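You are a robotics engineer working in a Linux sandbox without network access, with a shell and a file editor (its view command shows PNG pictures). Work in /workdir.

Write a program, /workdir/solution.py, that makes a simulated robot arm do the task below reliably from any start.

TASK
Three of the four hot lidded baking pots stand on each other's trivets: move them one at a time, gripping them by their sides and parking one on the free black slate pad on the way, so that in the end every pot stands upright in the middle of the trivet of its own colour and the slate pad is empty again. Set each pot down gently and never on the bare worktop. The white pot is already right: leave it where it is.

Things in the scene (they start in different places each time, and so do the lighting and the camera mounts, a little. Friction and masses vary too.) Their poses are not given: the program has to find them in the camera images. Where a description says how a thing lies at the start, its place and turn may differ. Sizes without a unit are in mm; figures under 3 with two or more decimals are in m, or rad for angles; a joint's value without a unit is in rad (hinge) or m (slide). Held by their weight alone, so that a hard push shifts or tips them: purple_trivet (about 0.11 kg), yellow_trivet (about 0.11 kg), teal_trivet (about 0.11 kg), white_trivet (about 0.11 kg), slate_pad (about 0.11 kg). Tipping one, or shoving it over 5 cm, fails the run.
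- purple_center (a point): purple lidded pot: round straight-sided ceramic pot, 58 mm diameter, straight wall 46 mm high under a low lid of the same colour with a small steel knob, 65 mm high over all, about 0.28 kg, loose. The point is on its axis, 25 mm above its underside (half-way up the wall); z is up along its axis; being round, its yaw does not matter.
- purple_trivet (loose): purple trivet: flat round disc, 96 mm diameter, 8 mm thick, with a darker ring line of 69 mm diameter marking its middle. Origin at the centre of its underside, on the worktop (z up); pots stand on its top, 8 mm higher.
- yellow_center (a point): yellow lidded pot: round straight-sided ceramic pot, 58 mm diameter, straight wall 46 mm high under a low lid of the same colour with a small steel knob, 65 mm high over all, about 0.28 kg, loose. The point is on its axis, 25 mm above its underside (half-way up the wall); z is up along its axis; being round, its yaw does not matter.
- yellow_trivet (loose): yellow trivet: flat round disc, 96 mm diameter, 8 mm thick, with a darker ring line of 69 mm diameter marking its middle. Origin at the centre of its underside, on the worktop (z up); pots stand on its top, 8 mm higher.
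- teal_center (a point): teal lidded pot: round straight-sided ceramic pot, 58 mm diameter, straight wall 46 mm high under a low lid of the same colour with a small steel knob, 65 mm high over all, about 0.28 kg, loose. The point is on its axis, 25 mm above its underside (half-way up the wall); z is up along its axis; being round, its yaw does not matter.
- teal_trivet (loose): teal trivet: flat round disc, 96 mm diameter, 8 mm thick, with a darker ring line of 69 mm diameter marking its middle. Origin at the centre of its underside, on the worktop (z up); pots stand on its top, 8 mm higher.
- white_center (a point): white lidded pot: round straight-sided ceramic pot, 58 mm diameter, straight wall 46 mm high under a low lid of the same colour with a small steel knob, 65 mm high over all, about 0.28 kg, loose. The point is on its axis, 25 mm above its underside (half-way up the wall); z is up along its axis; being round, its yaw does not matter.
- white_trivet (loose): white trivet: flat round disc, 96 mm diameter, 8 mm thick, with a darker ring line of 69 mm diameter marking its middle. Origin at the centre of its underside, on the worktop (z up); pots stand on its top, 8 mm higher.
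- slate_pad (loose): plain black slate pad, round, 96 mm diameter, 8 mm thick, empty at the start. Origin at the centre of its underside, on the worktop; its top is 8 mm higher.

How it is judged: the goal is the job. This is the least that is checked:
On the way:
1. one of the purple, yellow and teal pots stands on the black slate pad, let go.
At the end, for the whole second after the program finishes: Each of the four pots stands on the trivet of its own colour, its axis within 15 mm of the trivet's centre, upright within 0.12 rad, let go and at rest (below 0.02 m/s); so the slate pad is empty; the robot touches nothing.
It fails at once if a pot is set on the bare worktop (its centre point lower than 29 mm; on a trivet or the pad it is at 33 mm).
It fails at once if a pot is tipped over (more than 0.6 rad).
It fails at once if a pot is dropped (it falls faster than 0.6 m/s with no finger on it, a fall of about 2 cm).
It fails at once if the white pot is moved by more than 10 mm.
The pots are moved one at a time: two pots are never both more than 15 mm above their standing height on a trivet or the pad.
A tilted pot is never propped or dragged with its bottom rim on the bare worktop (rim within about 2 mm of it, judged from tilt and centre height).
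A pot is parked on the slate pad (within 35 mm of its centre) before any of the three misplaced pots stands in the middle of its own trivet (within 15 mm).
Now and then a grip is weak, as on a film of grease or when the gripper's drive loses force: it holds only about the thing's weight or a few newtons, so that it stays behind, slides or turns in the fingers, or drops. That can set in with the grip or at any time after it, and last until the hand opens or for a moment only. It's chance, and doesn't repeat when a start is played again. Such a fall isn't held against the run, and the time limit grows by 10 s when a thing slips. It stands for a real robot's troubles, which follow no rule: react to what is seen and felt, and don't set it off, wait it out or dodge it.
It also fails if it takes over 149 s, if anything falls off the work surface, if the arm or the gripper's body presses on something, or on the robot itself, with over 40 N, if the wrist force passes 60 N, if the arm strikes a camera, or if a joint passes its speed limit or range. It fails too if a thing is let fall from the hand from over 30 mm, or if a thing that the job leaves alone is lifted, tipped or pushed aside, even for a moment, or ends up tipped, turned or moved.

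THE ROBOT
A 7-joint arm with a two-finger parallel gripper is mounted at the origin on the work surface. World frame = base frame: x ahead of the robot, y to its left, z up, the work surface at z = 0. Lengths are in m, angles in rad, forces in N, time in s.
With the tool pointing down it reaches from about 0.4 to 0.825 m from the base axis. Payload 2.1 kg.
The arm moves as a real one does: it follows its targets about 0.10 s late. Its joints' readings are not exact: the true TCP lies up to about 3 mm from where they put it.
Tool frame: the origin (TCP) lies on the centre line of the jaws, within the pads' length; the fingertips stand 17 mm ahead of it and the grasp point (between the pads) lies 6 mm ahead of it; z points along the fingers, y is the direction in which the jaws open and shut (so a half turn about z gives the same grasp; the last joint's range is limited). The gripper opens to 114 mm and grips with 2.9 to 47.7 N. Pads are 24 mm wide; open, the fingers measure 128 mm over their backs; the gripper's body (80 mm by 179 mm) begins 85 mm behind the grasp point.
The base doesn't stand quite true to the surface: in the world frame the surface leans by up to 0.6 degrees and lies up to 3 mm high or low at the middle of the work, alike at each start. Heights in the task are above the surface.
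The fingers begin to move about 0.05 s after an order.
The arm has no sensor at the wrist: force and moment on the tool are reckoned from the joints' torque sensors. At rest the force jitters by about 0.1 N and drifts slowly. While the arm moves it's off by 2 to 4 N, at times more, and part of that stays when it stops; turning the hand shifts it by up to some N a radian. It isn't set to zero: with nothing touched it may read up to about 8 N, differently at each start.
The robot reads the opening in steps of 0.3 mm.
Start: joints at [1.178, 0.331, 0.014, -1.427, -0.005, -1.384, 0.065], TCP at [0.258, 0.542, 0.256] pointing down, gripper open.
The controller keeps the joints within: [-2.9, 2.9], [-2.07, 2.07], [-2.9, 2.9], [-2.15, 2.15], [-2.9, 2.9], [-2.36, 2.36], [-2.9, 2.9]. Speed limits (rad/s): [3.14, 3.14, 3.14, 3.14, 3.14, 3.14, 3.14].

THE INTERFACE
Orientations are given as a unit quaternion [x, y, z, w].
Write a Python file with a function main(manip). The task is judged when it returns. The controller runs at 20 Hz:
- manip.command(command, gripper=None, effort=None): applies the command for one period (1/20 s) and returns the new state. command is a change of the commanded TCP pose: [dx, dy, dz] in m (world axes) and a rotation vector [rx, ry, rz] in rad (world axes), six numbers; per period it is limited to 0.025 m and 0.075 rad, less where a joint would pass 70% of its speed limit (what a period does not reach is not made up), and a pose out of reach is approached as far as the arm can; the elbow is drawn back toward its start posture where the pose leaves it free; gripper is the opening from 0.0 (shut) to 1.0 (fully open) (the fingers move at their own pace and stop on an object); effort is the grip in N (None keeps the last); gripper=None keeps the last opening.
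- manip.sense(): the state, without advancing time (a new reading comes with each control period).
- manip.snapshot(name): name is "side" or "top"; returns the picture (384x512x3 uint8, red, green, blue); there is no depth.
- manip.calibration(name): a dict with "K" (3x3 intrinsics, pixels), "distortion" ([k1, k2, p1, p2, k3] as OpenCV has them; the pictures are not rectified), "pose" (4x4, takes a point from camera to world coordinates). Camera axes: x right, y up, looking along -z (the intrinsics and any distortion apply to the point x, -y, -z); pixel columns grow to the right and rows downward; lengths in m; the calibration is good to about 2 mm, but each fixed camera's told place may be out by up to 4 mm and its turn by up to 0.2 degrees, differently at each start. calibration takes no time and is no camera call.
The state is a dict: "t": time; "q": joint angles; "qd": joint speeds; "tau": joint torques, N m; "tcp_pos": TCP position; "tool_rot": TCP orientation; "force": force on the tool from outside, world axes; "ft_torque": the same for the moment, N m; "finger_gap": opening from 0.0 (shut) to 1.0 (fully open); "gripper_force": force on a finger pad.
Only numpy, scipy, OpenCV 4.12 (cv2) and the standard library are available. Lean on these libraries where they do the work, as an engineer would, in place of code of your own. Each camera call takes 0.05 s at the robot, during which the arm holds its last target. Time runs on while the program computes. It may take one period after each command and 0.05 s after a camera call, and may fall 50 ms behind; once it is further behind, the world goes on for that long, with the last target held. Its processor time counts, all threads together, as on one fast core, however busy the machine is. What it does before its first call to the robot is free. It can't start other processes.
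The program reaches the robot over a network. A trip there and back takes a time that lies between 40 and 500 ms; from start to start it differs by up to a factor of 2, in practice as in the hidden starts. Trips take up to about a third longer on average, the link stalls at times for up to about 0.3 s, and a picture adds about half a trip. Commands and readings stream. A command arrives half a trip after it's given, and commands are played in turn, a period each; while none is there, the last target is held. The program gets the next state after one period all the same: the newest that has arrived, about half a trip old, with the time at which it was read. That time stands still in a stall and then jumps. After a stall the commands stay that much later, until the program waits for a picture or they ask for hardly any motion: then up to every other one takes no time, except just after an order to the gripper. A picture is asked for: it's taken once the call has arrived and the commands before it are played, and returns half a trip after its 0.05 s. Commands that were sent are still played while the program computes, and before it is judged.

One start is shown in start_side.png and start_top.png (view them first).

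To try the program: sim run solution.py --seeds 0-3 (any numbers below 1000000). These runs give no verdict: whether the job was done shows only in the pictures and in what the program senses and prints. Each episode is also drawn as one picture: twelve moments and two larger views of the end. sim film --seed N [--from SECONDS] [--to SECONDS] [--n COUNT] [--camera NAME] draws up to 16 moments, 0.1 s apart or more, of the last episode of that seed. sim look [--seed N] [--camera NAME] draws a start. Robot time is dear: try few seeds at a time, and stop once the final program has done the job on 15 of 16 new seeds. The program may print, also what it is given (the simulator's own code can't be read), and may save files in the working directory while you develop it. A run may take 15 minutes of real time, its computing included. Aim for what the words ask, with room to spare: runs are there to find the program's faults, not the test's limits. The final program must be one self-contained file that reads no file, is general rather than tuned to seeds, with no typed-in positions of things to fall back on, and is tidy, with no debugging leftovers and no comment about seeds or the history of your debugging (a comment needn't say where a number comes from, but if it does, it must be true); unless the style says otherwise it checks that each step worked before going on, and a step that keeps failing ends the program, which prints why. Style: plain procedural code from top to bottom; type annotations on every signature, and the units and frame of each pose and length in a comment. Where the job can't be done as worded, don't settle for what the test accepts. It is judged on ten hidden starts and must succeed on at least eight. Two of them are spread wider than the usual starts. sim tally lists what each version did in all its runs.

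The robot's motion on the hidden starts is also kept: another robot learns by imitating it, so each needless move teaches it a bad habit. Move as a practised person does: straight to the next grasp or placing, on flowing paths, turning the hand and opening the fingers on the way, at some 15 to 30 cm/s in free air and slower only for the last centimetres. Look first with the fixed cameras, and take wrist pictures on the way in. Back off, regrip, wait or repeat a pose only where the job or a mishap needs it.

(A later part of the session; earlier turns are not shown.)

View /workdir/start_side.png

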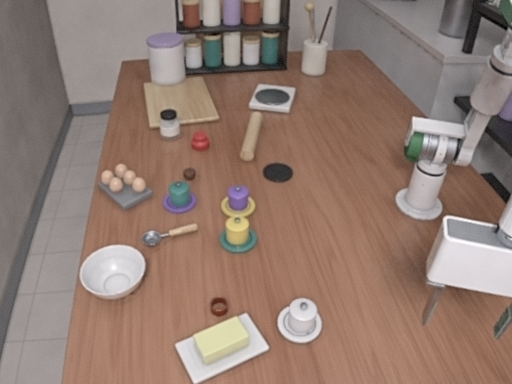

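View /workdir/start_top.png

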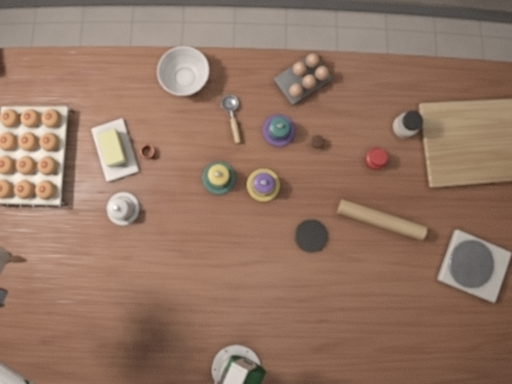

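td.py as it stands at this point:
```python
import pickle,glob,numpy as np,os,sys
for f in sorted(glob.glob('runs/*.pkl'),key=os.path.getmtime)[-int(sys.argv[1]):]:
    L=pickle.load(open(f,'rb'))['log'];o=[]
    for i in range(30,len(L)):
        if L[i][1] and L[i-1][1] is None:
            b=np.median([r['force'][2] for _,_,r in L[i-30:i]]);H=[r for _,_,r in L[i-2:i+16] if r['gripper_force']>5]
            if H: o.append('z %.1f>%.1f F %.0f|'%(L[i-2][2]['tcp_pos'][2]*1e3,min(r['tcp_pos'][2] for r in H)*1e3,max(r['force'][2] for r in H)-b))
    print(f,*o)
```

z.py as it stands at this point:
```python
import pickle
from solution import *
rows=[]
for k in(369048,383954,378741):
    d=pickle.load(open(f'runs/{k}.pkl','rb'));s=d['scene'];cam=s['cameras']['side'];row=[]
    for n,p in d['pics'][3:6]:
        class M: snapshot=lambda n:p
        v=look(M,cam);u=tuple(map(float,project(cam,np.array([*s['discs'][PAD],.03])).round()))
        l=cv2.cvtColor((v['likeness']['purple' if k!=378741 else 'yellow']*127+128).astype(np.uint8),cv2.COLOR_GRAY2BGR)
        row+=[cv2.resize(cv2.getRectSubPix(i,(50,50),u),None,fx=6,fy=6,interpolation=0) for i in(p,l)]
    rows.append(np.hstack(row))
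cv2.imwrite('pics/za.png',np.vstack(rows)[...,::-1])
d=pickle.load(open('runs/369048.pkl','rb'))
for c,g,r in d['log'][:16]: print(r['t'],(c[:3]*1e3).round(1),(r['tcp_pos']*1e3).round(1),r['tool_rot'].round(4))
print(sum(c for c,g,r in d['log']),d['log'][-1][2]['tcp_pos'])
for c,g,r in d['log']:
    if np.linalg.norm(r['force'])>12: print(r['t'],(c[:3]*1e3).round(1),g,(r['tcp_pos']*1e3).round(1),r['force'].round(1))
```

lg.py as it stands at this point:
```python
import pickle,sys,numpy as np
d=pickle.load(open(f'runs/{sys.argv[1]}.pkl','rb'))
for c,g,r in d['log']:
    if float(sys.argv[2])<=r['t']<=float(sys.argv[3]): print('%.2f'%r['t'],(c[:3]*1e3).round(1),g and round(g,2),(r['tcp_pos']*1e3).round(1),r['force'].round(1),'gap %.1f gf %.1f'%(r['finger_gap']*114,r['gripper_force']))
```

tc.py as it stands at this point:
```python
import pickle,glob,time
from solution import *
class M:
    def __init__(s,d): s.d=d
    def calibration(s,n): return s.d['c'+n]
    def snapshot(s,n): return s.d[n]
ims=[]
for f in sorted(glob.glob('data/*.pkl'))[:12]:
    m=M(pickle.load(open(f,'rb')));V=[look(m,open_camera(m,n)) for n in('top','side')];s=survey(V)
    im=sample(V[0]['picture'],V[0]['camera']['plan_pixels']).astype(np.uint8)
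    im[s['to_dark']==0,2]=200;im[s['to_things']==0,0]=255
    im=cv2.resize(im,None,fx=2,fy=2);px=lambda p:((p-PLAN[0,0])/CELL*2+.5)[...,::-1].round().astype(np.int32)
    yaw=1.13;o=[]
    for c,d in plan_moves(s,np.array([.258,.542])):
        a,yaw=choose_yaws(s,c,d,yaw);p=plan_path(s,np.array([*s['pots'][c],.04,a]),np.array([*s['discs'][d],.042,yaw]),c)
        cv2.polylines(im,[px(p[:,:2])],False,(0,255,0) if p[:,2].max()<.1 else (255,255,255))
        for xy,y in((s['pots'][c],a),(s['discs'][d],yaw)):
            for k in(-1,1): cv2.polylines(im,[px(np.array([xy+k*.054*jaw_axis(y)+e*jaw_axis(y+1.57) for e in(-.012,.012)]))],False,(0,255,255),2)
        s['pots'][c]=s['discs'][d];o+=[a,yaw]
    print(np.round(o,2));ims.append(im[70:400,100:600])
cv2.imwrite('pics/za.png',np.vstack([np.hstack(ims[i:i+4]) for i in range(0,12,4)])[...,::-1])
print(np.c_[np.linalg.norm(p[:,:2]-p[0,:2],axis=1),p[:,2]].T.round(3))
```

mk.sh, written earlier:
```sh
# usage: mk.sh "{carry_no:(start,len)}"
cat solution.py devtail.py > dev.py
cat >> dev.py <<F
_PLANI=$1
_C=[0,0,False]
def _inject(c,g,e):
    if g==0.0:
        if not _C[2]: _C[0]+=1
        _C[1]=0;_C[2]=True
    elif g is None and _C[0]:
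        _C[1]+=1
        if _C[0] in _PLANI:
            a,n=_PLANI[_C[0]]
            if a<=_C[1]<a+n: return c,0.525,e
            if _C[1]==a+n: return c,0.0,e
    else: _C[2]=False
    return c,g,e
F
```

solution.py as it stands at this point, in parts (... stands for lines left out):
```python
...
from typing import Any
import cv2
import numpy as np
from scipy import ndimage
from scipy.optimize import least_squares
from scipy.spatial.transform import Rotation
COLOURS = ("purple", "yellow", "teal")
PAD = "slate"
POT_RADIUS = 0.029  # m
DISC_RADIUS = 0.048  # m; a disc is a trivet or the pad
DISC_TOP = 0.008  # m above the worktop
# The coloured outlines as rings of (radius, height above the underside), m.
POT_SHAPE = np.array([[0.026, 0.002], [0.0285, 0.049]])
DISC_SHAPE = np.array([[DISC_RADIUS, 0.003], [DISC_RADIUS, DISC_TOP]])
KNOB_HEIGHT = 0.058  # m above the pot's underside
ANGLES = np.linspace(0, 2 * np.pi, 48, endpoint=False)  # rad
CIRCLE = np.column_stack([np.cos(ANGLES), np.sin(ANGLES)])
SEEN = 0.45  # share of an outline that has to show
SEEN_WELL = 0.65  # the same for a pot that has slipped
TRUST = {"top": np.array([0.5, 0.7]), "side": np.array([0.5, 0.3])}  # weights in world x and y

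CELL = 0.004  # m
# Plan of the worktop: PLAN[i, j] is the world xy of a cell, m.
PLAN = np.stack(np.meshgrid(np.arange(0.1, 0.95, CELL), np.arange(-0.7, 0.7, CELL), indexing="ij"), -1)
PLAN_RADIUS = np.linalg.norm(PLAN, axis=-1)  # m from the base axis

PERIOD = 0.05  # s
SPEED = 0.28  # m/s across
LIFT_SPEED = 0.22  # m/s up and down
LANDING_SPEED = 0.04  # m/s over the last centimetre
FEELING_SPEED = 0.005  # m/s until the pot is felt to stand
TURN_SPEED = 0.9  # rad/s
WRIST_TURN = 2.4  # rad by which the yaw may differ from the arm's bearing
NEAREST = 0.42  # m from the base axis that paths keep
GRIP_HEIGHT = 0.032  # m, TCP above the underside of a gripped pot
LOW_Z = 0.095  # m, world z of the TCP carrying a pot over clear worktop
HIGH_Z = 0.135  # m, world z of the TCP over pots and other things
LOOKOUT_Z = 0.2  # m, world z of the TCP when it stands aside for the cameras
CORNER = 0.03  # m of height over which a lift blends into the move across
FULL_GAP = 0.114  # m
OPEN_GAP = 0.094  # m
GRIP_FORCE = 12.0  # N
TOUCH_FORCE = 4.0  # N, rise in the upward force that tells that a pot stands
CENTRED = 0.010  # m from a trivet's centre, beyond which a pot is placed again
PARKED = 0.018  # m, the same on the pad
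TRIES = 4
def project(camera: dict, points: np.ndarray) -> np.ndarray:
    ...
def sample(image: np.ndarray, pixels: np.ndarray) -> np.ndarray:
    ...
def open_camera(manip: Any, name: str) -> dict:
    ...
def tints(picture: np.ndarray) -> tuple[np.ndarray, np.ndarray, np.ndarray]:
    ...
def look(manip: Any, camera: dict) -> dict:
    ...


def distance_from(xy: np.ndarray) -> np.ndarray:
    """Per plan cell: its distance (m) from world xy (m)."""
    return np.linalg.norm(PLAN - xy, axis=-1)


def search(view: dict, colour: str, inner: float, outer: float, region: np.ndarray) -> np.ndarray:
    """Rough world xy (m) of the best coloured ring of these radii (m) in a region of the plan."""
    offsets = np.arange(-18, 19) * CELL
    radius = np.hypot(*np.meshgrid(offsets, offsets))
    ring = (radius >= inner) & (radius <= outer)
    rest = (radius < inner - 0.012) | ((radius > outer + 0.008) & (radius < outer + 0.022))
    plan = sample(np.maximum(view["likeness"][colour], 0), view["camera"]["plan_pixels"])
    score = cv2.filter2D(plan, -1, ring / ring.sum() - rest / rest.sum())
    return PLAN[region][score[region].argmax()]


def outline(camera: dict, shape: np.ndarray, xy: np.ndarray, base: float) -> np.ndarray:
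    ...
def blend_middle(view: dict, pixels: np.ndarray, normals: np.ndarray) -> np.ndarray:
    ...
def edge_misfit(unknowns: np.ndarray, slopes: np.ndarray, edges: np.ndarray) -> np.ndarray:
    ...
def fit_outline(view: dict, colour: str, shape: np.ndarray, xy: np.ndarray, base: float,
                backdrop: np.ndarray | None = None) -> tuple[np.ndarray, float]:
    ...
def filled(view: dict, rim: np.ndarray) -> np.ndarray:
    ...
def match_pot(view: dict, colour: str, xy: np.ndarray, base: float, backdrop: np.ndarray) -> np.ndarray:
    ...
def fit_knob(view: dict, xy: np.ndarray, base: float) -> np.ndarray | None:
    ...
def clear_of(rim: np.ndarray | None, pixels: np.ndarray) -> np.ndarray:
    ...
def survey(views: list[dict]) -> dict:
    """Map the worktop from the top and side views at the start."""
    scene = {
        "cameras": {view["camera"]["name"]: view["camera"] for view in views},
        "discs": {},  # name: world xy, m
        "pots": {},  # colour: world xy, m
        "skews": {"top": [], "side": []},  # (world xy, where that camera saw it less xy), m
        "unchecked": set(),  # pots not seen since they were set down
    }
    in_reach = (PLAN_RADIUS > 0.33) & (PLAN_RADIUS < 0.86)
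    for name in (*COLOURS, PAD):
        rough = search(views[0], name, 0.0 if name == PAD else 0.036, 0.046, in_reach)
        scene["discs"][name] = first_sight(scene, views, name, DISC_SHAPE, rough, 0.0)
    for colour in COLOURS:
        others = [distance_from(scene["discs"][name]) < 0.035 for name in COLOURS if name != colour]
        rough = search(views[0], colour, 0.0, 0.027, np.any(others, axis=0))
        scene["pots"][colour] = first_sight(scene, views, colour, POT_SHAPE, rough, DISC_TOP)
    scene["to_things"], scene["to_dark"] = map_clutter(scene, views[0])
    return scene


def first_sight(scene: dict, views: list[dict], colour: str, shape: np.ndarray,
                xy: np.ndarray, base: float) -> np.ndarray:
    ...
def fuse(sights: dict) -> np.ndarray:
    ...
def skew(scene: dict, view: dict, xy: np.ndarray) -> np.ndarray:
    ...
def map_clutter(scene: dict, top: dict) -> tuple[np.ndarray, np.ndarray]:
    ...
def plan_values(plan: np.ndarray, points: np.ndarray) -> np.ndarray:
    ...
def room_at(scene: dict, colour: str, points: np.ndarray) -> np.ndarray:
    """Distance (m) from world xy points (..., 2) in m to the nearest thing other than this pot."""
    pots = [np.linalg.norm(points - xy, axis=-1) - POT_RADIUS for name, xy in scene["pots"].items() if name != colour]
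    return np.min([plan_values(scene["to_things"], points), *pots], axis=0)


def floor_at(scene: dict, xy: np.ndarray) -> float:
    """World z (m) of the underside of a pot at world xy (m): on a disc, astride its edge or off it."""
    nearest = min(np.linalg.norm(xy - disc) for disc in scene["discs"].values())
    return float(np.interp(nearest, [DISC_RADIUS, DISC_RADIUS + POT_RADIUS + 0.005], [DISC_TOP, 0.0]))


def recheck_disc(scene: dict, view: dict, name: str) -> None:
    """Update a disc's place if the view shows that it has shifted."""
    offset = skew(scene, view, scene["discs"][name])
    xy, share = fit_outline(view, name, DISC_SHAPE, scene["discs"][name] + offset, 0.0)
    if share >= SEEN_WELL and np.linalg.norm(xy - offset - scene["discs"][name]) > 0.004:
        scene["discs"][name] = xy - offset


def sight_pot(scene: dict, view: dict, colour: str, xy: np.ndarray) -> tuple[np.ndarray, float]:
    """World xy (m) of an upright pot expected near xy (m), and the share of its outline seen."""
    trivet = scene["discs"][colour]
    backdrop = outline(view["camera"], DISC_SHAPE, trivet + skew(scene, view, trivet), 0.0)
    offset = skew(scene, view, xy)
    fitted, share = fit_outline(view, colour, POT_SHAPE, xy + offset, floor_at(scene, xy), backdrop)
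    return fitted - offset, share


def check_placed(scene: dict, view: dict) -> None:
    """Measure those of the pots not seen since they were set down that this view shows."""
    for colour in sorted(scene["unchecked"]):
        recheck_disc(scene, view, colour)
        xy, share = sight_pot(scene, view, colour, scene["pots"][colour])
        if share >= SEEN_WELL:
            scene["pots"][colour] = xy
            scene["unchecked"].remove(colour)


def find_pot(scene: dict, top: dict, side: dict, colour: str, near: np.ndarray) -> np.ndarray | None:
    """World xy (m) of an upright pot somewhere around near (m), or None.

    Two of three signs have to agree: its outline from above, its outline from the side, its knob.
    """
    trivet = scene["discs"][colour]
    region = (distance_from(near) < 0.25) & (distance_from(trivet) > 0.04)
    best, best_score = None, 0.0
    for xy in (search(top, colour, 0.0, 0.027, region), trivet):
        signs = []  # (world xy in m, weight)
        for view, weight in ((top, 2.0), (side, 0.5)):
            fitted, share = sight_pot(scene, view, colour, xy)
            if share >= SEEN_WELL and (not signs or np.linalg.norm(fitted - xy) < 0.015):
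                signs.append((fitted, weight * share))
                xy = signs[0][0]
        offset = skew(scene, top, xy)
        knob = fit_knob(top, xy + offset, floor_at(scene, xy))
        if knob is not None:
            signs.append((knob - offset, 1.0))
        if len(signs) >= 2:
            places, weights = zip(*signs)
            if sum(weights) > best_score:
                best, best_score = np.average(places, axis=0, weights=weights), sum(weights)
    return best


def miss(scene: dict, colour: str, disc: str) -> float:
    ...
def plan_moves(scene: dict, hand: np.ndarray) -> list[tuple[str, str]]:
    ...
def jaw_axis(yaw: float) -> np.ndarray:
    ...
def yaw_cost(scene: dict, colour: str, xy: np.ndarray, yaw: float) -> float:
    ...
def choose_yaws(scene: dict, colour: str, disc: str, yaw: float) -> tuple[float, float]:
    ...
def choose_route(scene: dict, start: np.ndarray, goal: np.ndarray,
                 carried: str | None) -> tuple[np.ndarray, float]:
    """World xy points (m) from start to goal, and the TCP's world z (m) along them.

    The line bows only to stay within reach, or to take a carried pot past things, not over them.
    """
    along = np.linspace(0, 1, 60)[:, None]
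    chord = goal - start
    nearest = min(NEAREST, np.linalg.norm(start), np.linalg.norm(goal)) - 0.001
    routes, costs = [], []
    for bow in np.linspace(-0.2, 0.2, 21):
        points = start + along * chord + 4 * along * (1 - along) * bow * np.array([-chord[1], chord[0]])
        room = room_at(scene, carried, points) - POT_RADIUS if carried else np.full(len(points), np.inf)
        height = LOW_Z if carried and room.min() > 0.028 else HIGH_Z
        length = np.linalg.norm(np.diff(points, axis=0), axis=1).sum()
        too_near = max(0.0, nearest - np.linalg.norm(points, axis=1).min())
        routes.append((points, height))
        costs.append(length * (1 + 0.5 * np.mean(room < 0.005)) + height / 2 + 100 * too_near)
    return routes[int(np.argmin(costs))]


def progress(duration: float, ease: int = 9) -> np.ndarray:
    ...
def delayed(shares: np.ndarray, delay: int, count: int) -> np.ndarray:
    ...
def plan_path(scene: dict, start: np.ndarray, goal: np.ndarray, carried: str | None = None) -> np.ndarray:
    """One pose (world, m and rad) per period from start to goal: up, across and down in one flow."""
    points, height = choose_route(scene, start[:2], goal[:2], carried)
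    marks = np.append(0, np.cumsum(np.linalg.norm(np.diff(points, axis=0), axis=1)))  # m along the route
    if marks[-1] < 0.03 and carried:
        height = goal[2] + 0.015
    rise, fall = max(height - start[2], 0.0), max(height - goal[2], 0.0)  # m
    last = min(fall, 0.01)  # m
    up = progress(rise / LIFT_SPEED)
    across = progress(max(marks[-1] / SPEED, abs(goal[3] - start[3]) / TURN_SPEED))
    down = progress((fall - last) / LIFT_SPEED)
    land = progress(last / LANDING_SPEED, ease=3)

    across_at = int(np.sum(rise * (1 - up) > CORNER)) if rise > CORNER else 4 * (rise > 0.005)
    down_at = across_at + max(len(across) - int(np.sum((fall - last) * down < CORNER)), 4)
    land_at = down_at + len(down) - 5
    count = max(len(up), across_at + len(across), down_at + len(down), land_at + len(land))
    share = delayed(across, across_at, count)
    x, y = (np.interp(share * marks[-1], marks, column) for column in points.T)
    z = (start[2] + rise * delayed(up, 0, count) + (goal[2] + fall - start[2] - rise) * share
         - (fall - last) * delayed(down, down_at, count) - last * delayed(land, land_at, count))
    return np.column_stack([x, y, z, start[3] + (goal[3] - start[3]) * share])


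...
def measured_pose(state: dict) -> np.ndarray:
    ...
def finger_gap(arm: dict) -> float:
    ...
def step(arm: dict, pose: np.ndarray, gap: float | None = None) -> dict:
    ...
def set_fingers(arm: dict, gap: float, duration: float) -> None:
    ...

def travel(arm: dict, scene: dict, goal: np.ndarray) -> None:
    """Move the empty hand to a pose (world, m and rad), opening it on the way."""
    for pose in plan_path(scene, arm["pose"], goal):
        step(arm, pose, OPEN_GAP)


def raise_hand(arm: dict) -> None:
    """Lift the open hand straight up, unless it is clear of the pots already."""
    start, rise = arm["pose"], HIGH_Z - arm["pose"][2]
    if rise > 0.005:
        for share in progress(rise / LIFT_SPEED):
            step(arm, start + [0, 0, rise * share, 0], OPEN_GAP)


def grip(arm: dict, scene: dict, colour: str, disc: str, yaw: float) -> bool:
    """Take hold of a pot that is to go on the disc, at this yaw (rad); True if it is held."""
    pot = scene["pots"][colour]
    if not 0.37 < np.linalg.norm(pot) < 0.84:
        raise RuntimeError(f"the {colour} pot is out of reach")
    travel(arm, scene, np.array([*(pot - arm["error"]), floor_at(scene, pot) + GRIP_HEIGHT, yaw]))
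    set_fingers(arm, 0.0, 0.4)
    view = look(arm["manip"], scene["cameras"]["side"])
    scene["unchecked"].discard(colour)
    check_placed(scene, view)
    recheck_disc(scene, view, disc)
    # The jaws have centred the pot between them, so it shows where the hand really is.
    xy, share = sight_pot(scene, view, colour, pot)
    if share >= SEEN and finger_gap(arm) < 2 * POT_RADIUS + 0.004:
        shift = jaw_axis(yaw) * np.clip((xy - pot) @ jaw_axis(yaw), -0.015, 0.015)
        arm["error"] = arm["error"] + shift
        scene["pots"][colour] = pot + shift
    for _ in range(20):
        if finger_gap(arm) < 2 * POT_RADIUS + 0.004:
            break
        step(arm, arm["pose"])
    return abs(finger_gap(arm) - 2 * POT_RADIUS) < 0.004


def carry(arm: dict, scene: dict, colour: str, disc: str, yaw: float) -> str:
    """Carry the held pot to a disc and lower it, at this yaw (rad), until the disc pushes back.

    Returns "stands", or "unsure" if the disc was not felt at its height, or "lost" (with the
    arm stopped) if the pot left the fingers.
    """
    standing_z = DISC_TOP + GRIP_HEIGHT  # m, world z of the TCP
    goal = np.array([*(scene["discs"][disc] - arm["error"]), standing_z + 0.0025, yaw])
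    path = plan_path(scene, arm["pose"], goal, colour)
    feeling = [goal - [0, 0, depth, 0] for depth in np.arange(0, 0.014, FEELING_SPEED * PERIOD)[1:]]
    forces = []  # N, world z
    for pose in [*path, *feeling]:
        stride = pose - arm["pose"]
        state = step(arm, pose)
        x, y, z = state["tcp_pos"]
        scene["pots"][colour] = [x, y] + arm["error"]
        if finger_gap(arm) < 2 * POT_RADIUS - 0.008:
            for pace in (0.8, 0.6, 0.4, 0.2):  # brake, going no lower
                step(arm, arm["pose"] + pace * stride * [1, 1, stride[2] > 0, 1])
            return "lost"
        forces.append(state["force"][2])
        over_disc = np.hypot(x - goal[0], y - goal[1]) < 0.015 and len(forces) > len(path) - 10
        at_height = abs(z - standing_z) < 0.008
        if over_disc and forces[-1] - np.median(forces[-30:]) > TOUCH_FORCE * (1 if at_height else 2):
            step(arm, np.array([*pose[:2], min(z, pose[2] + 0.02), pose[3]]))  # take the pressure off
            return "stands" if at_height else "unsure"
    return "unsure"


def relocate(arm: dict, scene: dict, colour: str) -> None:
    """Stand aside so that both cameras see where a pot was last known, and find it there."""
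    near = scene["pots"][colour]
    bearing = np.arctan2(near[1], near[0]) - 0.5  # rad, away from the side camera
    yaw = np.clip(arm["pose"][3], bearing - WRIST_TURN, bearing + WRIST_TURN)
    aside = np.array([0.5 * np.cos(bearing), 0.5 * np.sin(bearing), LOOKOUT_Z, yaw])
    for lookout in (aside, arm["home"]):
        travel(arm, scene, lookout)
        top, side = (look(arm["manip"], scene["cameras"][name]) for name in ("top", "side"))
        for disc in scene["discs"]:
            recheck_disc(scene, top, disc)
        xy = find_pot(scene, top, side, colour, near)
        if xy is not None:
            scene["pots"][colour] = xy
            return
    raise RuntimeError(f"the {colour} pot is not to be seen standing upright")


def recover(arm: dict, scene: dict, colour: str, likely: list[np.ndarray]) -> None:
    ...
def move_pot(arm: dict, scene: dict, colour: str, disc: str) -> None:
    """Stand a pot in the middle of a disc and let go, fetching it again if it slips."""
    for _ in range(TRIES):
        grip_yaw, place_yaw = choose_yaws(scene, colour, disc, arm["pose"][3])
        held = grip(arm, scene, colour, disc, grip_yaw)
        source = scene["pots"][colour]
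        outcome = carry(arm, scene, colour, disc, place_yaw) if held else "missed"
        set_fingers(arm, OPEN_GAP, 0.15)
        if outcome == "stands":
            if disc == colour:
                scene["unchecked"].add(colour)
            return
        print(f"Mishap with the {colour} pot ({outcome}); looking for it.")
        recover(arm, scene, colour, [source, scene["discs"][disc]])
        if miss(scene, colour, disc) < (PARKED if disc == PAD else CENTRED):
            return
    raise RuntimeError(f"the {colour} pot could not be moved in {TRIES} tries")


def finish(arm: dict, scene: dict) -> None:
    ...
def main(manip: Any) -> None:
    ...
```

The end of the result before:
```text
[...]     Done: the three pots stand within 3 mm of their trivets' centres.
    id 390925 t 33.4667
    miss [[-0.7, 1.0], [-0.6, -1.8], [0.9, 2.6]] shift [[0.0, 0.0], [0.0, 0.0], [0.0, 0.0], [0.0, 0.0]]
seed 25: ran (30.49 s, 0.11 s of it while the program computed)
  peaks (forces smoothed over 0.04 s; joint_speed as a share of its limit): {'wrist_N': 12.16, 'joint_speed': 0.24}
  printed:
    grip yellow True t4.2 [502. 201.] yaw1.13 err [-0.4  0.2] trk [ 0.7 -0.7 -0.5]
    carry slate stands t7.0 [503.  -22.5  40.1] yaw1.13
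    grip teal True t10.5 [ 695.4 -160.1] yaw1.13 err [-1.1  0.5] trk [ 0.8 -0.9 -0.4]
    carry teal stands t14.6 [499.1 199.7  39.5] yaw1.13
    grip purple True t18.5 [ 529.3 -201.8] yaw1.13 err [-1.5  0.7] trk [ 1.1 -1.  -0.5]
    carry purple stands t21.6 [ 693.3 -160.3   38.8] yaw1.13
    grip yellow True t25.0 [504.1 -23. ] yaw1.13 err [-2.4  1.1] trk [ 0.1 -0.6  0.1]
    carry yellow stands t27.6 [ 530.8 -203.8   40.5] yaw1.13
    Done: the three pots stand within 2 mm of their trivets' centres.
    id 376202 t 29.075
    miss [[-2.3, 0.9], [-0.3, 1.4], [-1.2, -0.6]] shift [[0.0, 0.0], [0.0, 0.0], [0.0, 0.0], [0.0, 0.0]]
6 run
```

```bash
cd /workdir; python3 td.py 6; cat > z.py <<'E'
import pickle,glob,numpy as np
A=[];Q=[]
for f in glob.glob('runs/*.pkl'):
    L=pickle.load(open(f,'rb'))['log']
    Q+=[[np.hypot(*r['tcp_pos'][:2]),r['tcp_pos'][2],*r['q']] for _,_,r in L]
    for i in range(60,len(L)):
        if L[i][1] and L[i][1]>.6 and L[i-1][1] is None and L[i][2]['gripper_force']>5:
            zc=L[i-2][2]['tcp_pos'][2]
            for j in range(i-35,i):
                r,p=L[j][2],L[j-1][2]
                if r['t']>p['t'] and r['tcp_pos'][2]>zc+.0007:
                    A.append([r['tcp_pos'][2]-zc,(r['tcp_pos'][2]-p['tcp_pos'][2])/(r['t']-p['t']),r['force'][2]-np.median([x[2]['force'][2] for x in L[j-29:j+1]]),abs(r['qd']).max()])
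A=np.array(A);Q=np.array(Q)
for a,b in((0,.002),(.002,.004),(.004,.008),(.008,.015),(.015,.04),(.04,.2)):
    m=(A[:,0]>a)&(A[:,0]<=b);print(a,b,m.sum(),'v %.3f'%np.median(A[m,1]),'qd',np.percentile(A[m,3],[5,50,95]).round(3),'rise max %.1f'%A[m,2].max())
print(Q.min(0).round(2),Q.max(0).round(2))
m=Q[:,0]<.47;X=np.c_[np.ones(m.sum()),Q[m,0],Q[m,1]];w=np.linalg.lstsq(X,Q[m,5],rcond=None)[0];print('inner reach',[((-2.15-w[0]-w[2]*z)/w[1]).round(3) for z in(.04,.135)])
E
python3 z.py
```

```text
runs/400354.pkl z 39.5>39.4 F 9| z 39.2>39.1 F 10| z 40.8>40.8 F 11| z 41.6>41.5 F 10|
runs/373716.pkl z 40.0>39.9 F 17| z 39.7>37.6 F 4| z 40.7>40.6 F 13| z 39.8>39.7 F 11|
runs/391115.pkl z 41.8>41.7 F 19| z 40.3>40.2 F 13| z 41.2>41.1 F 14| z 38.0>37.9 F 11|
runs/399839.pkl z 39.5>37.1 F 5| z 44.8>44.7 F 13| z 37.6>37.4 F 9| z 41.6>41.4 F 15|
runs/376202.pkl z 40.1>40.0 F 15| z 39.5>39.4 F 12| z 38.8>38.7 F 11| z 40.5>40.4 F 11|
runs/390925.pkl z 38.2>38.1 F 12| z 39.8>39.7 F 8| z 39.0>38.8 F 20| z 41.6>41.4 F 15|
0 0.002 210 v -0.006 qd [0.008 0.02  0.052] rise max 15.3
0.002 0.004 203 v -0.007 qd [0.009 0.032 0.071] rise max 14.5
0.004 0.008 114 v -0.048 qd [0.02  0.071 0.13 ] rise max 2.8
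0.008 0.015 81 v -0.094 qd [0.073 0.141 0.22 ] rise max 3.0
0.015 0.04 190 v -0.136 qd [0.149 0.262 0.365] rise max 3.8
0.04 0.2 664 v -0.001 qd [0.198 0.436 0.697] rise max 4.2
[ 0.42  0.03 -0.5   0.1  -0.49 -2.1  -0.06 -1.38 -1.89] [ 0.72  0.26  1.18  0.73  0.15 -1.24  0.21 -0.79  0.07]
inner reach [np.float64(0.411), np.float64(0.375)]
```

```bash
cd /workdir; python3 lg.py 373716 11.4 16.3 | awk 'NR%2'; echo; python3 lg.py 399839 4.4 7.6 | awk 'NR%2'
```

```text
11.53 [0.  0.  0.2] None [ 519.2 -333.2   39. ] [-0.4 -1.  -0.5] gap 58.0 gf 12.0
11.57 [0.  0.  2.3] None [ 519.2 -333.2   39. ] [-0.1 -1.4 -1. ] gap 58.0 gf 12.0
11.72 [0.  0.  6.3] None [ 519.1 -333.1   39. ] [ 0.2 -2.3 -3. ] gap 58.0 gf 12.0
11.81 [0.  0.  9.6] None [ 518.7 -332.9   39. ] [ 1.1 -3.1 -4.2] gap 58.0 gf 12.0
11.93 [ 0.   0.  10.6] None [ 516.9 -331.5   40.6] [-2.5 -2.4 -8.2] gap 58.0 gf 12.0
12.01 [0.  0.3 9.6] None [ 515.9 -331.1   44.6] [-2.7 -3.8 -8.8] gap 58.0 gf 12.0
12.07 [0.5 3.  6.3] None [ 514.7 -330.4   51.9] [-0.8 -4.2 -9.7] gap 58.0 gf 12.0
12.23 [1.3 8.2 2.3] None [ 518.3 -332.8   77.4] [-0.9 -3.  -8.8] gap 58.0 gf 12.0
12.33 [ 2.  12.5  0.2] None [ 517.3 -332.    97.5] [-1.4 -2.7 -8.9] gap 58.0 gf 12.0
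12.43 [ 2.2 13.7  0. ] None [ 517.1 -331.4  116.5] [ 0.  -3.3 -8.1] gap 58.0 gf 12.0
12.53 [ 2.2 13.7  0. ] None [ 518.9 -328.6  128.4] [-1.1 -5.2 -8.6] gap 58.0 gf 12.0
12.61 [ 2.2 13.7  0. ] None [ 522.  -317.4  135.1] [-2.1 -4.3 -6.4] gap 58.0 gf 12.0
12.72 [ 2.2 13.7  0. ] None [ 527.4 -288.5  136.8] [-0.6 -3.4 -6. ] gap 58.0 gf 12.0
12.83 [ 2.2 13.7  0. ] None [ 532.7 -258.1  136.7] [-1.8 -4.  -7.6] gap 58.0 gf 12.0
12.92 [ 2.2 13.7  0. ] None [ 536.6 -234.9  136.7] [-2.1 -3.2 -6.5] gap 58.0 gf 12.0
13.03 [ 2.2 13.7  0. ] None [ 541.4 -205.   136.8] [-2.3 -4.1 -7.5] gap 58.0 gf 12.0
13.14 [ 2.2 13.7  0. ] None [ 546.6 -173.   136.8] [-1.7 -2.6 -8.7] gap 58.0 gf 12.0
13.21 [ 2.2 13.7  0. ] None [ 549.5 -154.7  136.8] [-2.8 -5.2 -7.2] gap 58.0 gf 12.0
13.32 [ 2.2 13.7  0. ] None [ 554.1 -125.   136.8] [-0.7 -3.3 -7.6] gap 58.0 gf 12.0
13.43 [ 2.2 13.7  0. ] None [559.1 -93.  136.9] [-1.7 -4.  -8. ] gap 58.0 gf 12.0
13.53 [ 2.2 13.7  0. ] None [563.5 -65.6 136.8] [-1.2 -3.1 -5.9] gap 58.0 gf 12.0
13.63 [ 2.2 13.7  0. ] None [567.5 -38.1 136.6] [-1.  -3.5 -6.5] gap 58.0 gf 12.0
13.68 [ 2.2 13.7  0. ] None [568.7 -26.7 136.7] [-2.1 -4.6 -7.9] gap 58.0 gf 12.0
13.79 [ 2.2 13.4  0. ] None [571.    5.  137.3] [-2.  -1.5 -7.1] gap 58.0 gf 12.0
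13.93 [ 1.7 10.7 -0.2] None [577.9  43.6 137.5] [-1.9 -3.2 -7.5] gap 58.0 gf 12.0
13.98 [ 0.9  5.5 -2.3] None [580.1  57.2 137.6] [-1.2 -3.6 -8.4] gap 58.0 gf 12.0
14.12 [ 0.2  1.2 -6.2] None [586.4  95.8 137.6] [-1.2 -3.2 -8.1] gap 58.0 gf 12.0
14.20 [ 0.   0.  -9.4] None [589.6 116.  137.6] [-0.6 -4.5 -4.6] gap 58.0 gf 12.0
14.32 [  0.    0.  -10.1] None [595.4 147.8 136.8] [-2.2 -2.2 -7. ] gap 58.0 gf 12.0
14.38 [ 0.   0.  -8.1] None [596.6 155.7 135. ] [-1.  -3.1 -6.4] gap 58.0 gf 12.0
14.52 [ 0.   0.  -5.6] None [599.1 162.1 122.2] [-1.8 -1.3 -3.6] gap 58.0 gf 12.0
14.63 [ 0.   0.  -2.9] None [600.8 161.3 100.9] [-1.4 -2.2 -6. ] gap 58.0 gf 12.0
14.68 [ 0.   0.  -1.5] None [600.1 160.6  90.6] [-0.7 -1.7 -5.1] gap 58.0 gf 12.0
14.83 [ 0.  -0.  -0.3] None [598.6 158.8  64.5] [-0.8 -2.9 -6.3] gap 58.0 gf 12.0
14.89 [ 0.   0.  -0.3] None [599.3 158.6  57.2] [-1.6 -2.3 -7. ] gap 58.0 gf 12.0
15.01 [ 0.   0.  -0.3] None [599.8 158.2  47.8] [-0.8 -1.6 -6. ] gap 58.0 gf 12.0
15.13 [ 0.   0.  -0.3] None [599.2 158.9  43.4] [-0.5 -1.8 -4.8] gap 58.0 gf 12.0
15.23 [ 0.   0.  -0.3] None [598.9 159.3  42.6] [ 0.2 -2.8 -5.1] gap 58.0 gf 12.0
15.32 [ 0.   0.  -0.3] None [598.9 159.5  42.1] [ 0.2 -2.6 -5.4] gap 58.0 gf 12.0
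15.42 [ 0.   0.  -0.3] None [598.7 159.6  41.5] [-0.8 -3.1 -5.1] gap 58.0 gf 12.0
15.52 [ 0.   0.  -0.2] None [598.6 159.7  40.8] [-1.  -2.7 -5.6] gap 58.0 gf 12.0
15.63 [ 0.   0.  -0.3] None [598.6 159.6  40.1] [-1.7 -2.8 -5.5] gap 58.0 gf 12.0
15.73 [ 0.   0.  -0.3] None [598.5 159.6  39.6] [-1.6 -3.  -4.2] gap 58.0 gf 12.0
15.82 [ 0.   0.  -0.3] None [598.6 159.5  39.7] [-0.9 -3.4 -2.1] gap 58.0 gf 12.0
15.93 [0.  0.  2.7] None [598.6 159.5  39.5] [-1.3 -3.6 -1.4] gap 58.0 gf 12.0
16.02 [0. 0. 0.] 0.82 [598.6 159.5  38.9] [-0.9 -3.4 -1.4] gap 58.0 gf 12.0
16.12 [0.  0.  0.2] 0.82 [598.6 159.5  38.1] [-0.6 -3.1 -2.3] gap 58.0 gf 12.0
16.20 [0.  0.  2.3] 0.82 [598.6 159.5  37.6] [-0.7 -3.  -2.9] gap 58.0 gf 12.0

4.42 [0.  0.  0.2] None [598.8 308.8  39.3] [-1.8  1.9  4.1] gap 58.0 gf 12.0
4.52 [0.  0.  2.4] None [598.8 308.8  39.2] [-1.7  2.   4.1] gap 58.0 gf 12.0
4.62 [0.  0.  6.6] None [598.8 308.9  39.1] [-1.9  1.7  4.1] gap 58.0 gf 12.0
4.72 [-0.  -0.3  9.1] None [598.8 308.9  39.1] [-2.1  2.   3.1] gap 58.0 gf 12.0
4.80 [-0.6 -2.9  6.6] None [597.7 308.5  39.3] [-0.8  1.6 -1.8] gap 58.0 gf 12.0
4.92 [-1.5 -7.9  2.4] None [594.7 306.7  47. ] [-1.4  2.4 -3.7] gap 58.0 gf 12.0
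5.00 [ -2.4 -12.    0.2] None [593.9 306.2  58.2] [-1.9  0.8 -3.8] gap 58.0 gf 12.0
5.12 [ -2.6 -13.1   0. ] None [598.  308.4  75.9] [-0.1  2.1 -3.2] gap 58.0 gf 12.0
5.21 [ -2.6 -13.1   0. ] None [596.1 304.8  87. ] [-2.7  2.5 -2.5] gap 58.0 gf 12.0
5.32 [ -2.4 -12.   -0.2] None [595.3 291.3  95.8] [-1.8  5.  -2.2] gap 58.0 gf 12.0
5.43 [-1.5 -7.9 -2.3] None [589.8 262.8  96.4] [-1.4  3.  -0.5] gap 58.0 gf 12.0
5.53 [-0.6 -2.9 -6.2] None [585.6 237.8  96.5] [ 0.5  3.5 -1.2] gap 58.0 gf 12.0
5.63 [-0.  -0.3 -7.4] None [580.4 208.9  96.6] [-1.8  2.7 -3.3] gap 58.0 gf 12.0
5.72 [ 0.   0.  -5.8] None [576.2 185.   95.9] [-0.8  1.8 -1.2] gap 58.0 gf 12.0
5.83 [ 0.   0.  -2.9] None [573.  168.4  90.6] [-1.7  0.9 -1.6] gap 58.0 gf 12.0
5.92 [ 0.   0.  -1.5] None [571.7 164.6  79.9] [-1.2  0.8 -0. ] gap 58.0 gf 12.0
6.03 [ 0.   0.  -0.3] None [571.7 164.3  64. ] [-1.2  1.4 -1.4] gap 58.0 gf 12.0
6.12 [ 0.   0.  -0.3] None [570.8 164.9  53.7] [-1.7  0.9 -0.5] gap 58.0 gf 12.0
6.23 [ 0.   0.  -0.3] None [570.3 165.4  45.6] [-2.7  0.6 -1.5] gap 58.0 gf 12.0
6.33 [ 0.   0.  -0.3] None [570.4 165.5  42.9] [-3.2  0.1 -1.9] gap 58.0 gf 12.0
6.43 [ 0.   0.  -0.3] None [570.7 165.4  42.2] [-2.8  0.3 -2.5] gap 58.0 gf 12.0
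6.51 [ 0.   0.  -0.3] None [570.9 165.3  41.8] [-2.7 -0.  -2.5] gap 58.0 gf 12.0
6.62 [ 0.   0.  -0.3] None [570.8 165.1  41.1] [-3.2 -0.1 -2.7] gap 58.0 gf 12.0
6.73 [ 0.   0.  -0.2] None [570.5 164.9  40.4] [-3.3  0.5 -1.3] gap 58.0 gf 12.0
6.81 [ 0.   0.  -0.3] None [570.4 164.9  40. ] [-3.5  0.6 -1.3] gap 58.0 gf 12.0
6.93 [ 0.   0.  -0.3] None [570.4 164.8  39.6] [-2.7  0.7 -0.2] gap 58.0 gf 12.0
7.03 [ 0.   0.  -0.3] None [570.4 164.8  39.6] [-2.8  0.6  1.4] gap 58.0 gf 12.0
7.12 [ 0.   0.  -0.3] None [570.4 164.8  39.5] [-2.3  0.2  3.7] gap 58.0 gf 12.0
7.24 [0. 0. 0.] 0.82 [570.4 164.9  38.8] [-1.9  1.2  3.1] gap 58.0 gf 12.0
7.33 [0. 0. 0.] 0.82 [570.5 165.   38. ] [-1.1  0.5  2.4] gap 58.0 gf 12.0
7.39 [0.  0.  0.9] 0.82 [570.5 165.1  37.5] [-0.4 -0.1  2.8] gap 58.0 gf 12.0
7.48 [0.  0.  4.2] 0.82 [570.5 165.2  37.1] [-0.4 -0.5  1.9] gap 58.0 gf 12.0
```

```bash
cd /workdir; python3 - <<'E'
s=open('solution.py').read()
def rep(a,b,new):
    global s
    i=s.index(a);j=s.index(b,i);s=s[:i]+new+s[j:]
def sub(a,b):
    global s
    assert s.count(a)==1,a
    s=s.replace(a,b)
sub('''def search(view: dict, colour: str, inner: float, outer: float, region: np.ndarray) -> np.ndarray:
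    """Rough world xy (m) of the best coloured ring of these radii (m) in a region of the plan."""''','''def ring_score(view: dict, colour: str, inner: float, outer: float) -> np.ndarray:
    """Per plan cell: how well it fits as the middle of a coloured ring of these radii (m)."""''')
sub('''    score = cv2.filter2D(plan, -1, ring / ring.sum() - rest / rest.sum())
''','''    return cv2.filter2D(plan, -1, ring / ring.sum() - rest / rest.sum())


def peak(score: np.ndarray, region: np.ndarray) -> np.ndarray:
    """World xy (m) of the plan cell with the best score in a region."""
''')
rep("    for name in (*COLOURS, PAD):",'    scene["to_things"]','''    pot_scores = {colour: ring_score(top, colour, 0.0, 0.027) for colour in COLOURS}
    rough = peak(ring_score(top, PAD, 0.0, 0.046), in_reach)
    scene["discs"][PAD] = first_sight(scene, views, PAD, DISC_SHAPE, rough, 0.0)
    for colour in COLOURS:  # a trivet shows as a ring round a pot of another colour
        guest = ndimage.maximum_filter(np.max([pot_scores[name] for name in COLOURS if name != colour], axis=0), 9)
        rough = peak(ring_score(top, colour, 0.036, 0.046) * np.maximum(guest, 0), in_reach)
        scene["discs"][colour] = first_sight(scene, views, colour, DISC_SHAPE, rough, 0.0)
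    for colour in COLOURS:
        hosts = [distance_from(scene["discs"][name]) < 0.035 for name in COLOURS if name != colour]
        rough = peak(pot_scores[colour], np.any(hosts, axis=0))
        scene["pots"][colour] = first_sight(scene, views, colour, POT_SHAPE, rough, DISC_TOP)
''')
sub('''at the start."""
    scene = {''','''at the start."""
    top = views[0]
    scene = {''')
sub("map_clutter(scene, views[0])","map_clutter(scene, top)")
sub("search(top, colour, 0.0, 0.027, region)","peak(ring_score(top, colour, 0.0, 0.027), region)")
rep("def recheck_disc","def sight_pot",'''def recheck_disc(scene: dict, view: dict, name: str, near: np.ndarray) -> bool:
    """Look for a disc near world xy (m) and note its place if it has shifted; True if it is seen."""
    offset = skew(scene, view, near)
    xy, share = fit_outline(view, name, DISC_SHAPE, near + offset, 0.0)
    if share >= SEEN_WELL and np.linalg.norm(xy - offset - scene["discs"][name]) > 0.004:
        scene["discs"][name] = xy - offset
    return share >= SEEN_WELL


''')
sub("recheck_disc(scene, view, colour)",'recheck_disc(scene, view, colour, scene["discs"][colour])')
sub("recheck_disc(scene, view, disc)",'recheck_disc(scene, view, disc, scene["discs"][disc])')
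sub('''        for disc in scene["discs"]:
            recheck_disc(scene, top, disc)
''','''        for disc, place in scene["discs"].items():  # a falling pot may have knocked one aside
            if not recheck_disc(scene, top, disc, place):
                recheck_disc(scene, top, disc, peak(ring_score(top, disc, 0.0, 0.046), distance_from(place) < 0.06))
''')
sub('''            for pace in (0.8, 0.6, 0.4, 0.2):  # brake, going no lower
                step(arm, arm["pose"] + pace * stride * [1, 1, stride[2] > 0, 1])
''','''            raise_hand(arm, stride)
''')
rep("def raise_hand","def grip(",'''def raise_hand(arm: dict, stride: np.ndarray | float = 0.0) -> None:
    """Lift the open hand clear of the pots, braking from a pose change per period (m and rad)."""
    start, rise = arm["pose"], max(HIGH_Z - arm["pose"][2], 0.0)
    if rise > 0.005 or np.any(stride):
        for count, share in enumerate(progress(rise / LIFT_SPEED, ease=5), start=1):
            run_out = 2 * (1 - (2 / 3) ** count) * stride * np.array([1, 1, 0, 1])
            step(arm, start + run_out + [0, 0, rise * share, 0], OPEN_GAP)


''')
sub('''(with the
    arm stopped)''','''(with the
    hand open and raised)''')
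sub('''        set_fingers(arm, OPEN_GAP, 0.15)
''','''        if outcome != "lost":
            set_fingers(arm, OPEN_GAP, 0.15)
''')
sub('''        if over_disc and forces[-1] - np.median(forces[-30:]) > TOUCH_FORCE * (1 if at_height else 2):''','''        calm = at_height and np.max(np.abs(state["qd"])) < 0.07  # the force is noisier at speed
        if over_disc and forces[-1] - np.median(forces[-30:]) > TOUCH_FORCE * (1 if calm else 2):''')
sub("< 0.015 and len(forces) > len(path) - 10","< 0.015 and z < LOW_Z - 0.01 and len(forces) > len(path) - 5")
sub('''    # The jaws have centred''','''    reached = measured_pose(arm["manip"].sense())[:2]
    if np.linalg.norm(reached - arm["pose"][:2]) > 0.006:  # the arm has met the edge of its reach
        arm["pose"] = np.array([*reached, *arm["pose"][2:]])
        pot = reached + arm["error"]
    # The jaws have centred''')
sub("0.37 < np.linalg.norm(pot) < 0.84","0.39 < np.linalg.norm(pot) < 0.835")
sub("NEAREST = 0.42  # m from the base axis that paths keep","NEAREST, FARTHEST = 0.435, 0.8  # m from the base axis, between which paths keep")
sub('''    nearest = min(NEAREST, np.linalg.norm(start), np.linalg.norm(goal)) - 0.001
''','''    ends = np.linalg.norm([start, goal], axis=1)
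    nearest, farthest = min(NEAREST, *ends) - 0.001, max(FARTHEST, *ends) + 0.001
''')
sub('''        too_near = max(0.0, nearest - np.linalg.norm(points, axis=1).min())
''','''        radii = np.linalg.norm(points, axis=1)
        overreach = max(0.0, nearest - radii.min(), radii.max() - farthest)
''')
sub("100 * too_near","100 * overreach")
sub("np.linspace(-0.2, 0.2, 21)","np.linspace(-0.24, 0.24, 25)")
sub("SPEED = 0.28  # m/s across\n","SPEED = 0.29  # m/s across with an empty hand\nCARRY_SPEED = 0.23  # m/s across with a pot\n")
sub("    across = progress(max(marks[-1] / SPEED,","    speed = CARRY_SPEED if carried else SPEED\n    across = progress(max(marks[-1] / speed,")
sub("SEEN_WELL = 0.65  # the same for a pot that has slipped","SEEN_WELL = 0.65  # the same, before a mapped place is changed")
open('solution.py','w').write(s)
E
sed -i 's/^print(np.c_.*//' tc.py; python3 tc.py | wc -l; sh mk.sh "{1:(20,5),4:(12,5),6:(34,5)}"; sim run dev.py --seeds 5-7 | grep -vE 'sight|drawn'; awk 'length>120' solution.py
```

```text
12
seed 5: ran (43.04 s, 0.07 s of it while the program computed)
  peaks (forces smoothed over 0.04 s; joint_speed as a share of its limit): {'wrist_N': 7.98, 'joint_speed': 0.31}
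  printed:
    grip teal True t4.4 [689.6 193.6] yaw1.21 err [ 1.4 -0.5] trk [-0.3 -1.5 -0.5]
    carry slate lost t6.5 [511.7 224.2 103.1] yaw1.21
    Mishap with the teal pot (lost); looking for it.
    RELOCATED teal [589.1 182.9]
    grip teal True t11.5 [587.7 183.4] yaw1.56 err [ 0.2 -0.5] trk [ 0.4 -0.7  0.4]
    carry slate stands t13.8 [514.5 226.1  40.6] yaw1.56
    grip purple True t17.3 [512.2 -75.8] yaw0.69 err [ 1.1 -1.6] trk [ 0.8 -1.  -0.8]
    carry purple stands t21.2 [690.7 194.5  37.8] yaw0.43
    grip yellow True t25.2 [ 448.5 -217.9] yaw0.87 err [ 0.4 -1. ] trk [ 2.  -1.3  0.3]
    carry yellow lost t26.8 [513.5 -80.4 107.1] yaw0.87
    Mishap with the yellow pot (lost); looking for it.
    RELOCATED yellow [ 408.  -168.3]
    grip yellow False t32.5 [ 407.7 -167.4] yaw0.87 err [ 0.4 -1. ] trk [-0.3 -0.1 -0.1]
    Mishap with the yellow pot (missed); looking for it.
    grip yellow False t36.5 [ 403.5 -165.7] yaw0.87 err [ 0.4 -1. ] trk [ 0.5 -0.7  0.1]
    Mishap with the yellow pot (missed); looking for it.
    grip yellow False t40.5 [ 400.7 -165.6] yaw0.87 err [ 0.4 -1. ] trk [ 1.6 -1.5  0.2]
    Mishap with the yellow pot (missed); looking for it.
    Stopped: the yellow pot could not be moved in 4 tries.
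    id 377914 t 41.6667
    miss [[-0.6, -0.1], [-115.3, -86.4], [69.2, 446.2]] shift [[0.0, 0.0], [0.0, 0.0], [0.0, 0.0], [0.0, 0.0]]
seed 6: ran (45.56 s, 0.23 s of it while the program computed)
  peaks (forces smoothed over 0.04 s; joint_speed as a share of its limit): {'wrist_N': 12.09, 'joint_speed': 0.31}
  printed:
    grip teal True t4.1 [539.4 220.3] yaw0.69 err [ 1.8 -2.1] trk [ 0.7 -1.2 -0.6]
    carry slate lost t6.1 [497.1 -43.9 101.8] yaw0.69
    Mishap with the teal pot (lost); looking for it.
    RELOCATED teal [524.9  97. ]
    grip teal True t11.1 [523.1  99.1] yaw0.87 err [ 0.2 -0.8] trk [ 1.  -1.2  0.5]
    carry slate lost t12.2 [516.6  51.4 101.3] yaw0.87
    Mishap with the teal pot (lost); looking for it.
    grip teal True t14.6 [519.3 101.5] yaw0.87 err [ 1.4 -1.8] trk [ 1.7 -0.8  0.6]
    carry slate stands t17.8 [ 480.6 -141.4   41.4] yaw0.87
    grip purple True t21.3 [612.  111.7] yaw0.78 err [ 0.8 -1.2] trk [ 1.5 -1.4  0.6]
    carry purple lost t22.9 [535.4 220.6  94.2] yaw0.60
    Mishap with the purple pot (lost); looking for it.
    RELOCATED purple [601.8 133.1]
    grip purple True t28.2 [601.  134.3] yaw0.60 err [-0.4  0.5] trk [ 1.1 -1.   0.7]
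    carry purple stands t30.6 [539.5 217.   40.7] yaw0.60
    grip yellow True t34.0 [680.8 -15.8] yaw1.04 err [-1.4  1.1] trk [ 1.3 -0.9  0.7]
    carry yellow stands t36.4 [618.6 104.9  42.8] yaw1.04
    grip teal True t39.9 [ 483.  -144.3] yaw1.04 err [-1.7  1.3] trk [ 0.7 -0.7  0.4]
    carry teal stands t42.9 [685.3 -15.1  41.7] yaw1.04
    Done: the three pots stand within 5 mm of their trivets' centres.
    id 405971 t 44.1667
    miss [[1.2, -0.6], [-0.0, -5.2], [0.6, 2.4]] shift [[0.0, 0.0], [0.0, 0.0], [0.0, 0.0], [0.0, 0.0]]
seed 7: ran (43.94 s, 0.2 s of it while the program computed)
  peaks (forces smoothed over 0.04 s; joint_speed as a share of its limit): {'wrist_N': 14.19, 'joint_speed': 0.25}
  printed:
    grip purple True t4.4 [603.5 152.2] yaw1.13 err [ 0.6 -0.3] trk [ 0.1 -0.8 -0.5]
    carry slate lost t6.2 [470.   32.2 138.3] yaw1.13
    Mishap with the purple pot (lost); looking for it.
    RELOCATED purple [485.9 140.7]
    grip purple True t11.1 [485.2 141. ] yaw1.13 err [ 0.5 -0.2] trk [ 0.7 -0.8  0.4]
    carry slate stands t14.3 [474.9 -85.2  41. ] yaw1.13
    grip yellow True t17.7 [ 659.4 -218. ] yaw1.13 err [-0.2  0.1] trk [ 1.2 -1.1 -0.1]
    carry yellow stands t22.2 [600.5 148.6  39.1] yaw1.13
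    grip teal True t26.2 [ 417.8 -251.6] yaw1.13 err [ 0. -0.] trk [ 0.5 -0.7  0.4]
    carry teal lost t27.8 [ 583.  -230.1  100.8] yaw1.13
    Mishap with the teal pot (lost); looking for it.
    RELOCATED teal [ 499.3 -271.5]
    grip teal True t33.0 [ 499.2 -271.5] yaw1.13 err [ 0.5 -0.2] trk [ 0.7 -0.4  0.5]
    carry teal stands t36.1 [ 657.8 -220.9   39.6] yaw1.13
    grip purple True t39.3 [474.9 -85.2] yaw1.13 err [-0.4  0.2] trk [ 0.3 -0.8  0.5]
    carry purple stands t41.5 [ 420.6 -254.2   43.7] yaw1.13
    Done: the three pots stand within 3 mm of their trivets' centres.
    id 366255 t 42.5667
    miss [[1.5, 1.2], [0.4, -1.9], [-0.9, 2.7]] shift [[0.0, 0.0], [0.0, 0.0], [0.0, 0.0], [0.0, 0.0]]
3 run
    to_things, to_dark = (CELL * ndimage.distance_transform_edt(~ndimage.binary_opening(mask & unknown, np.ones((2, 2))))
```

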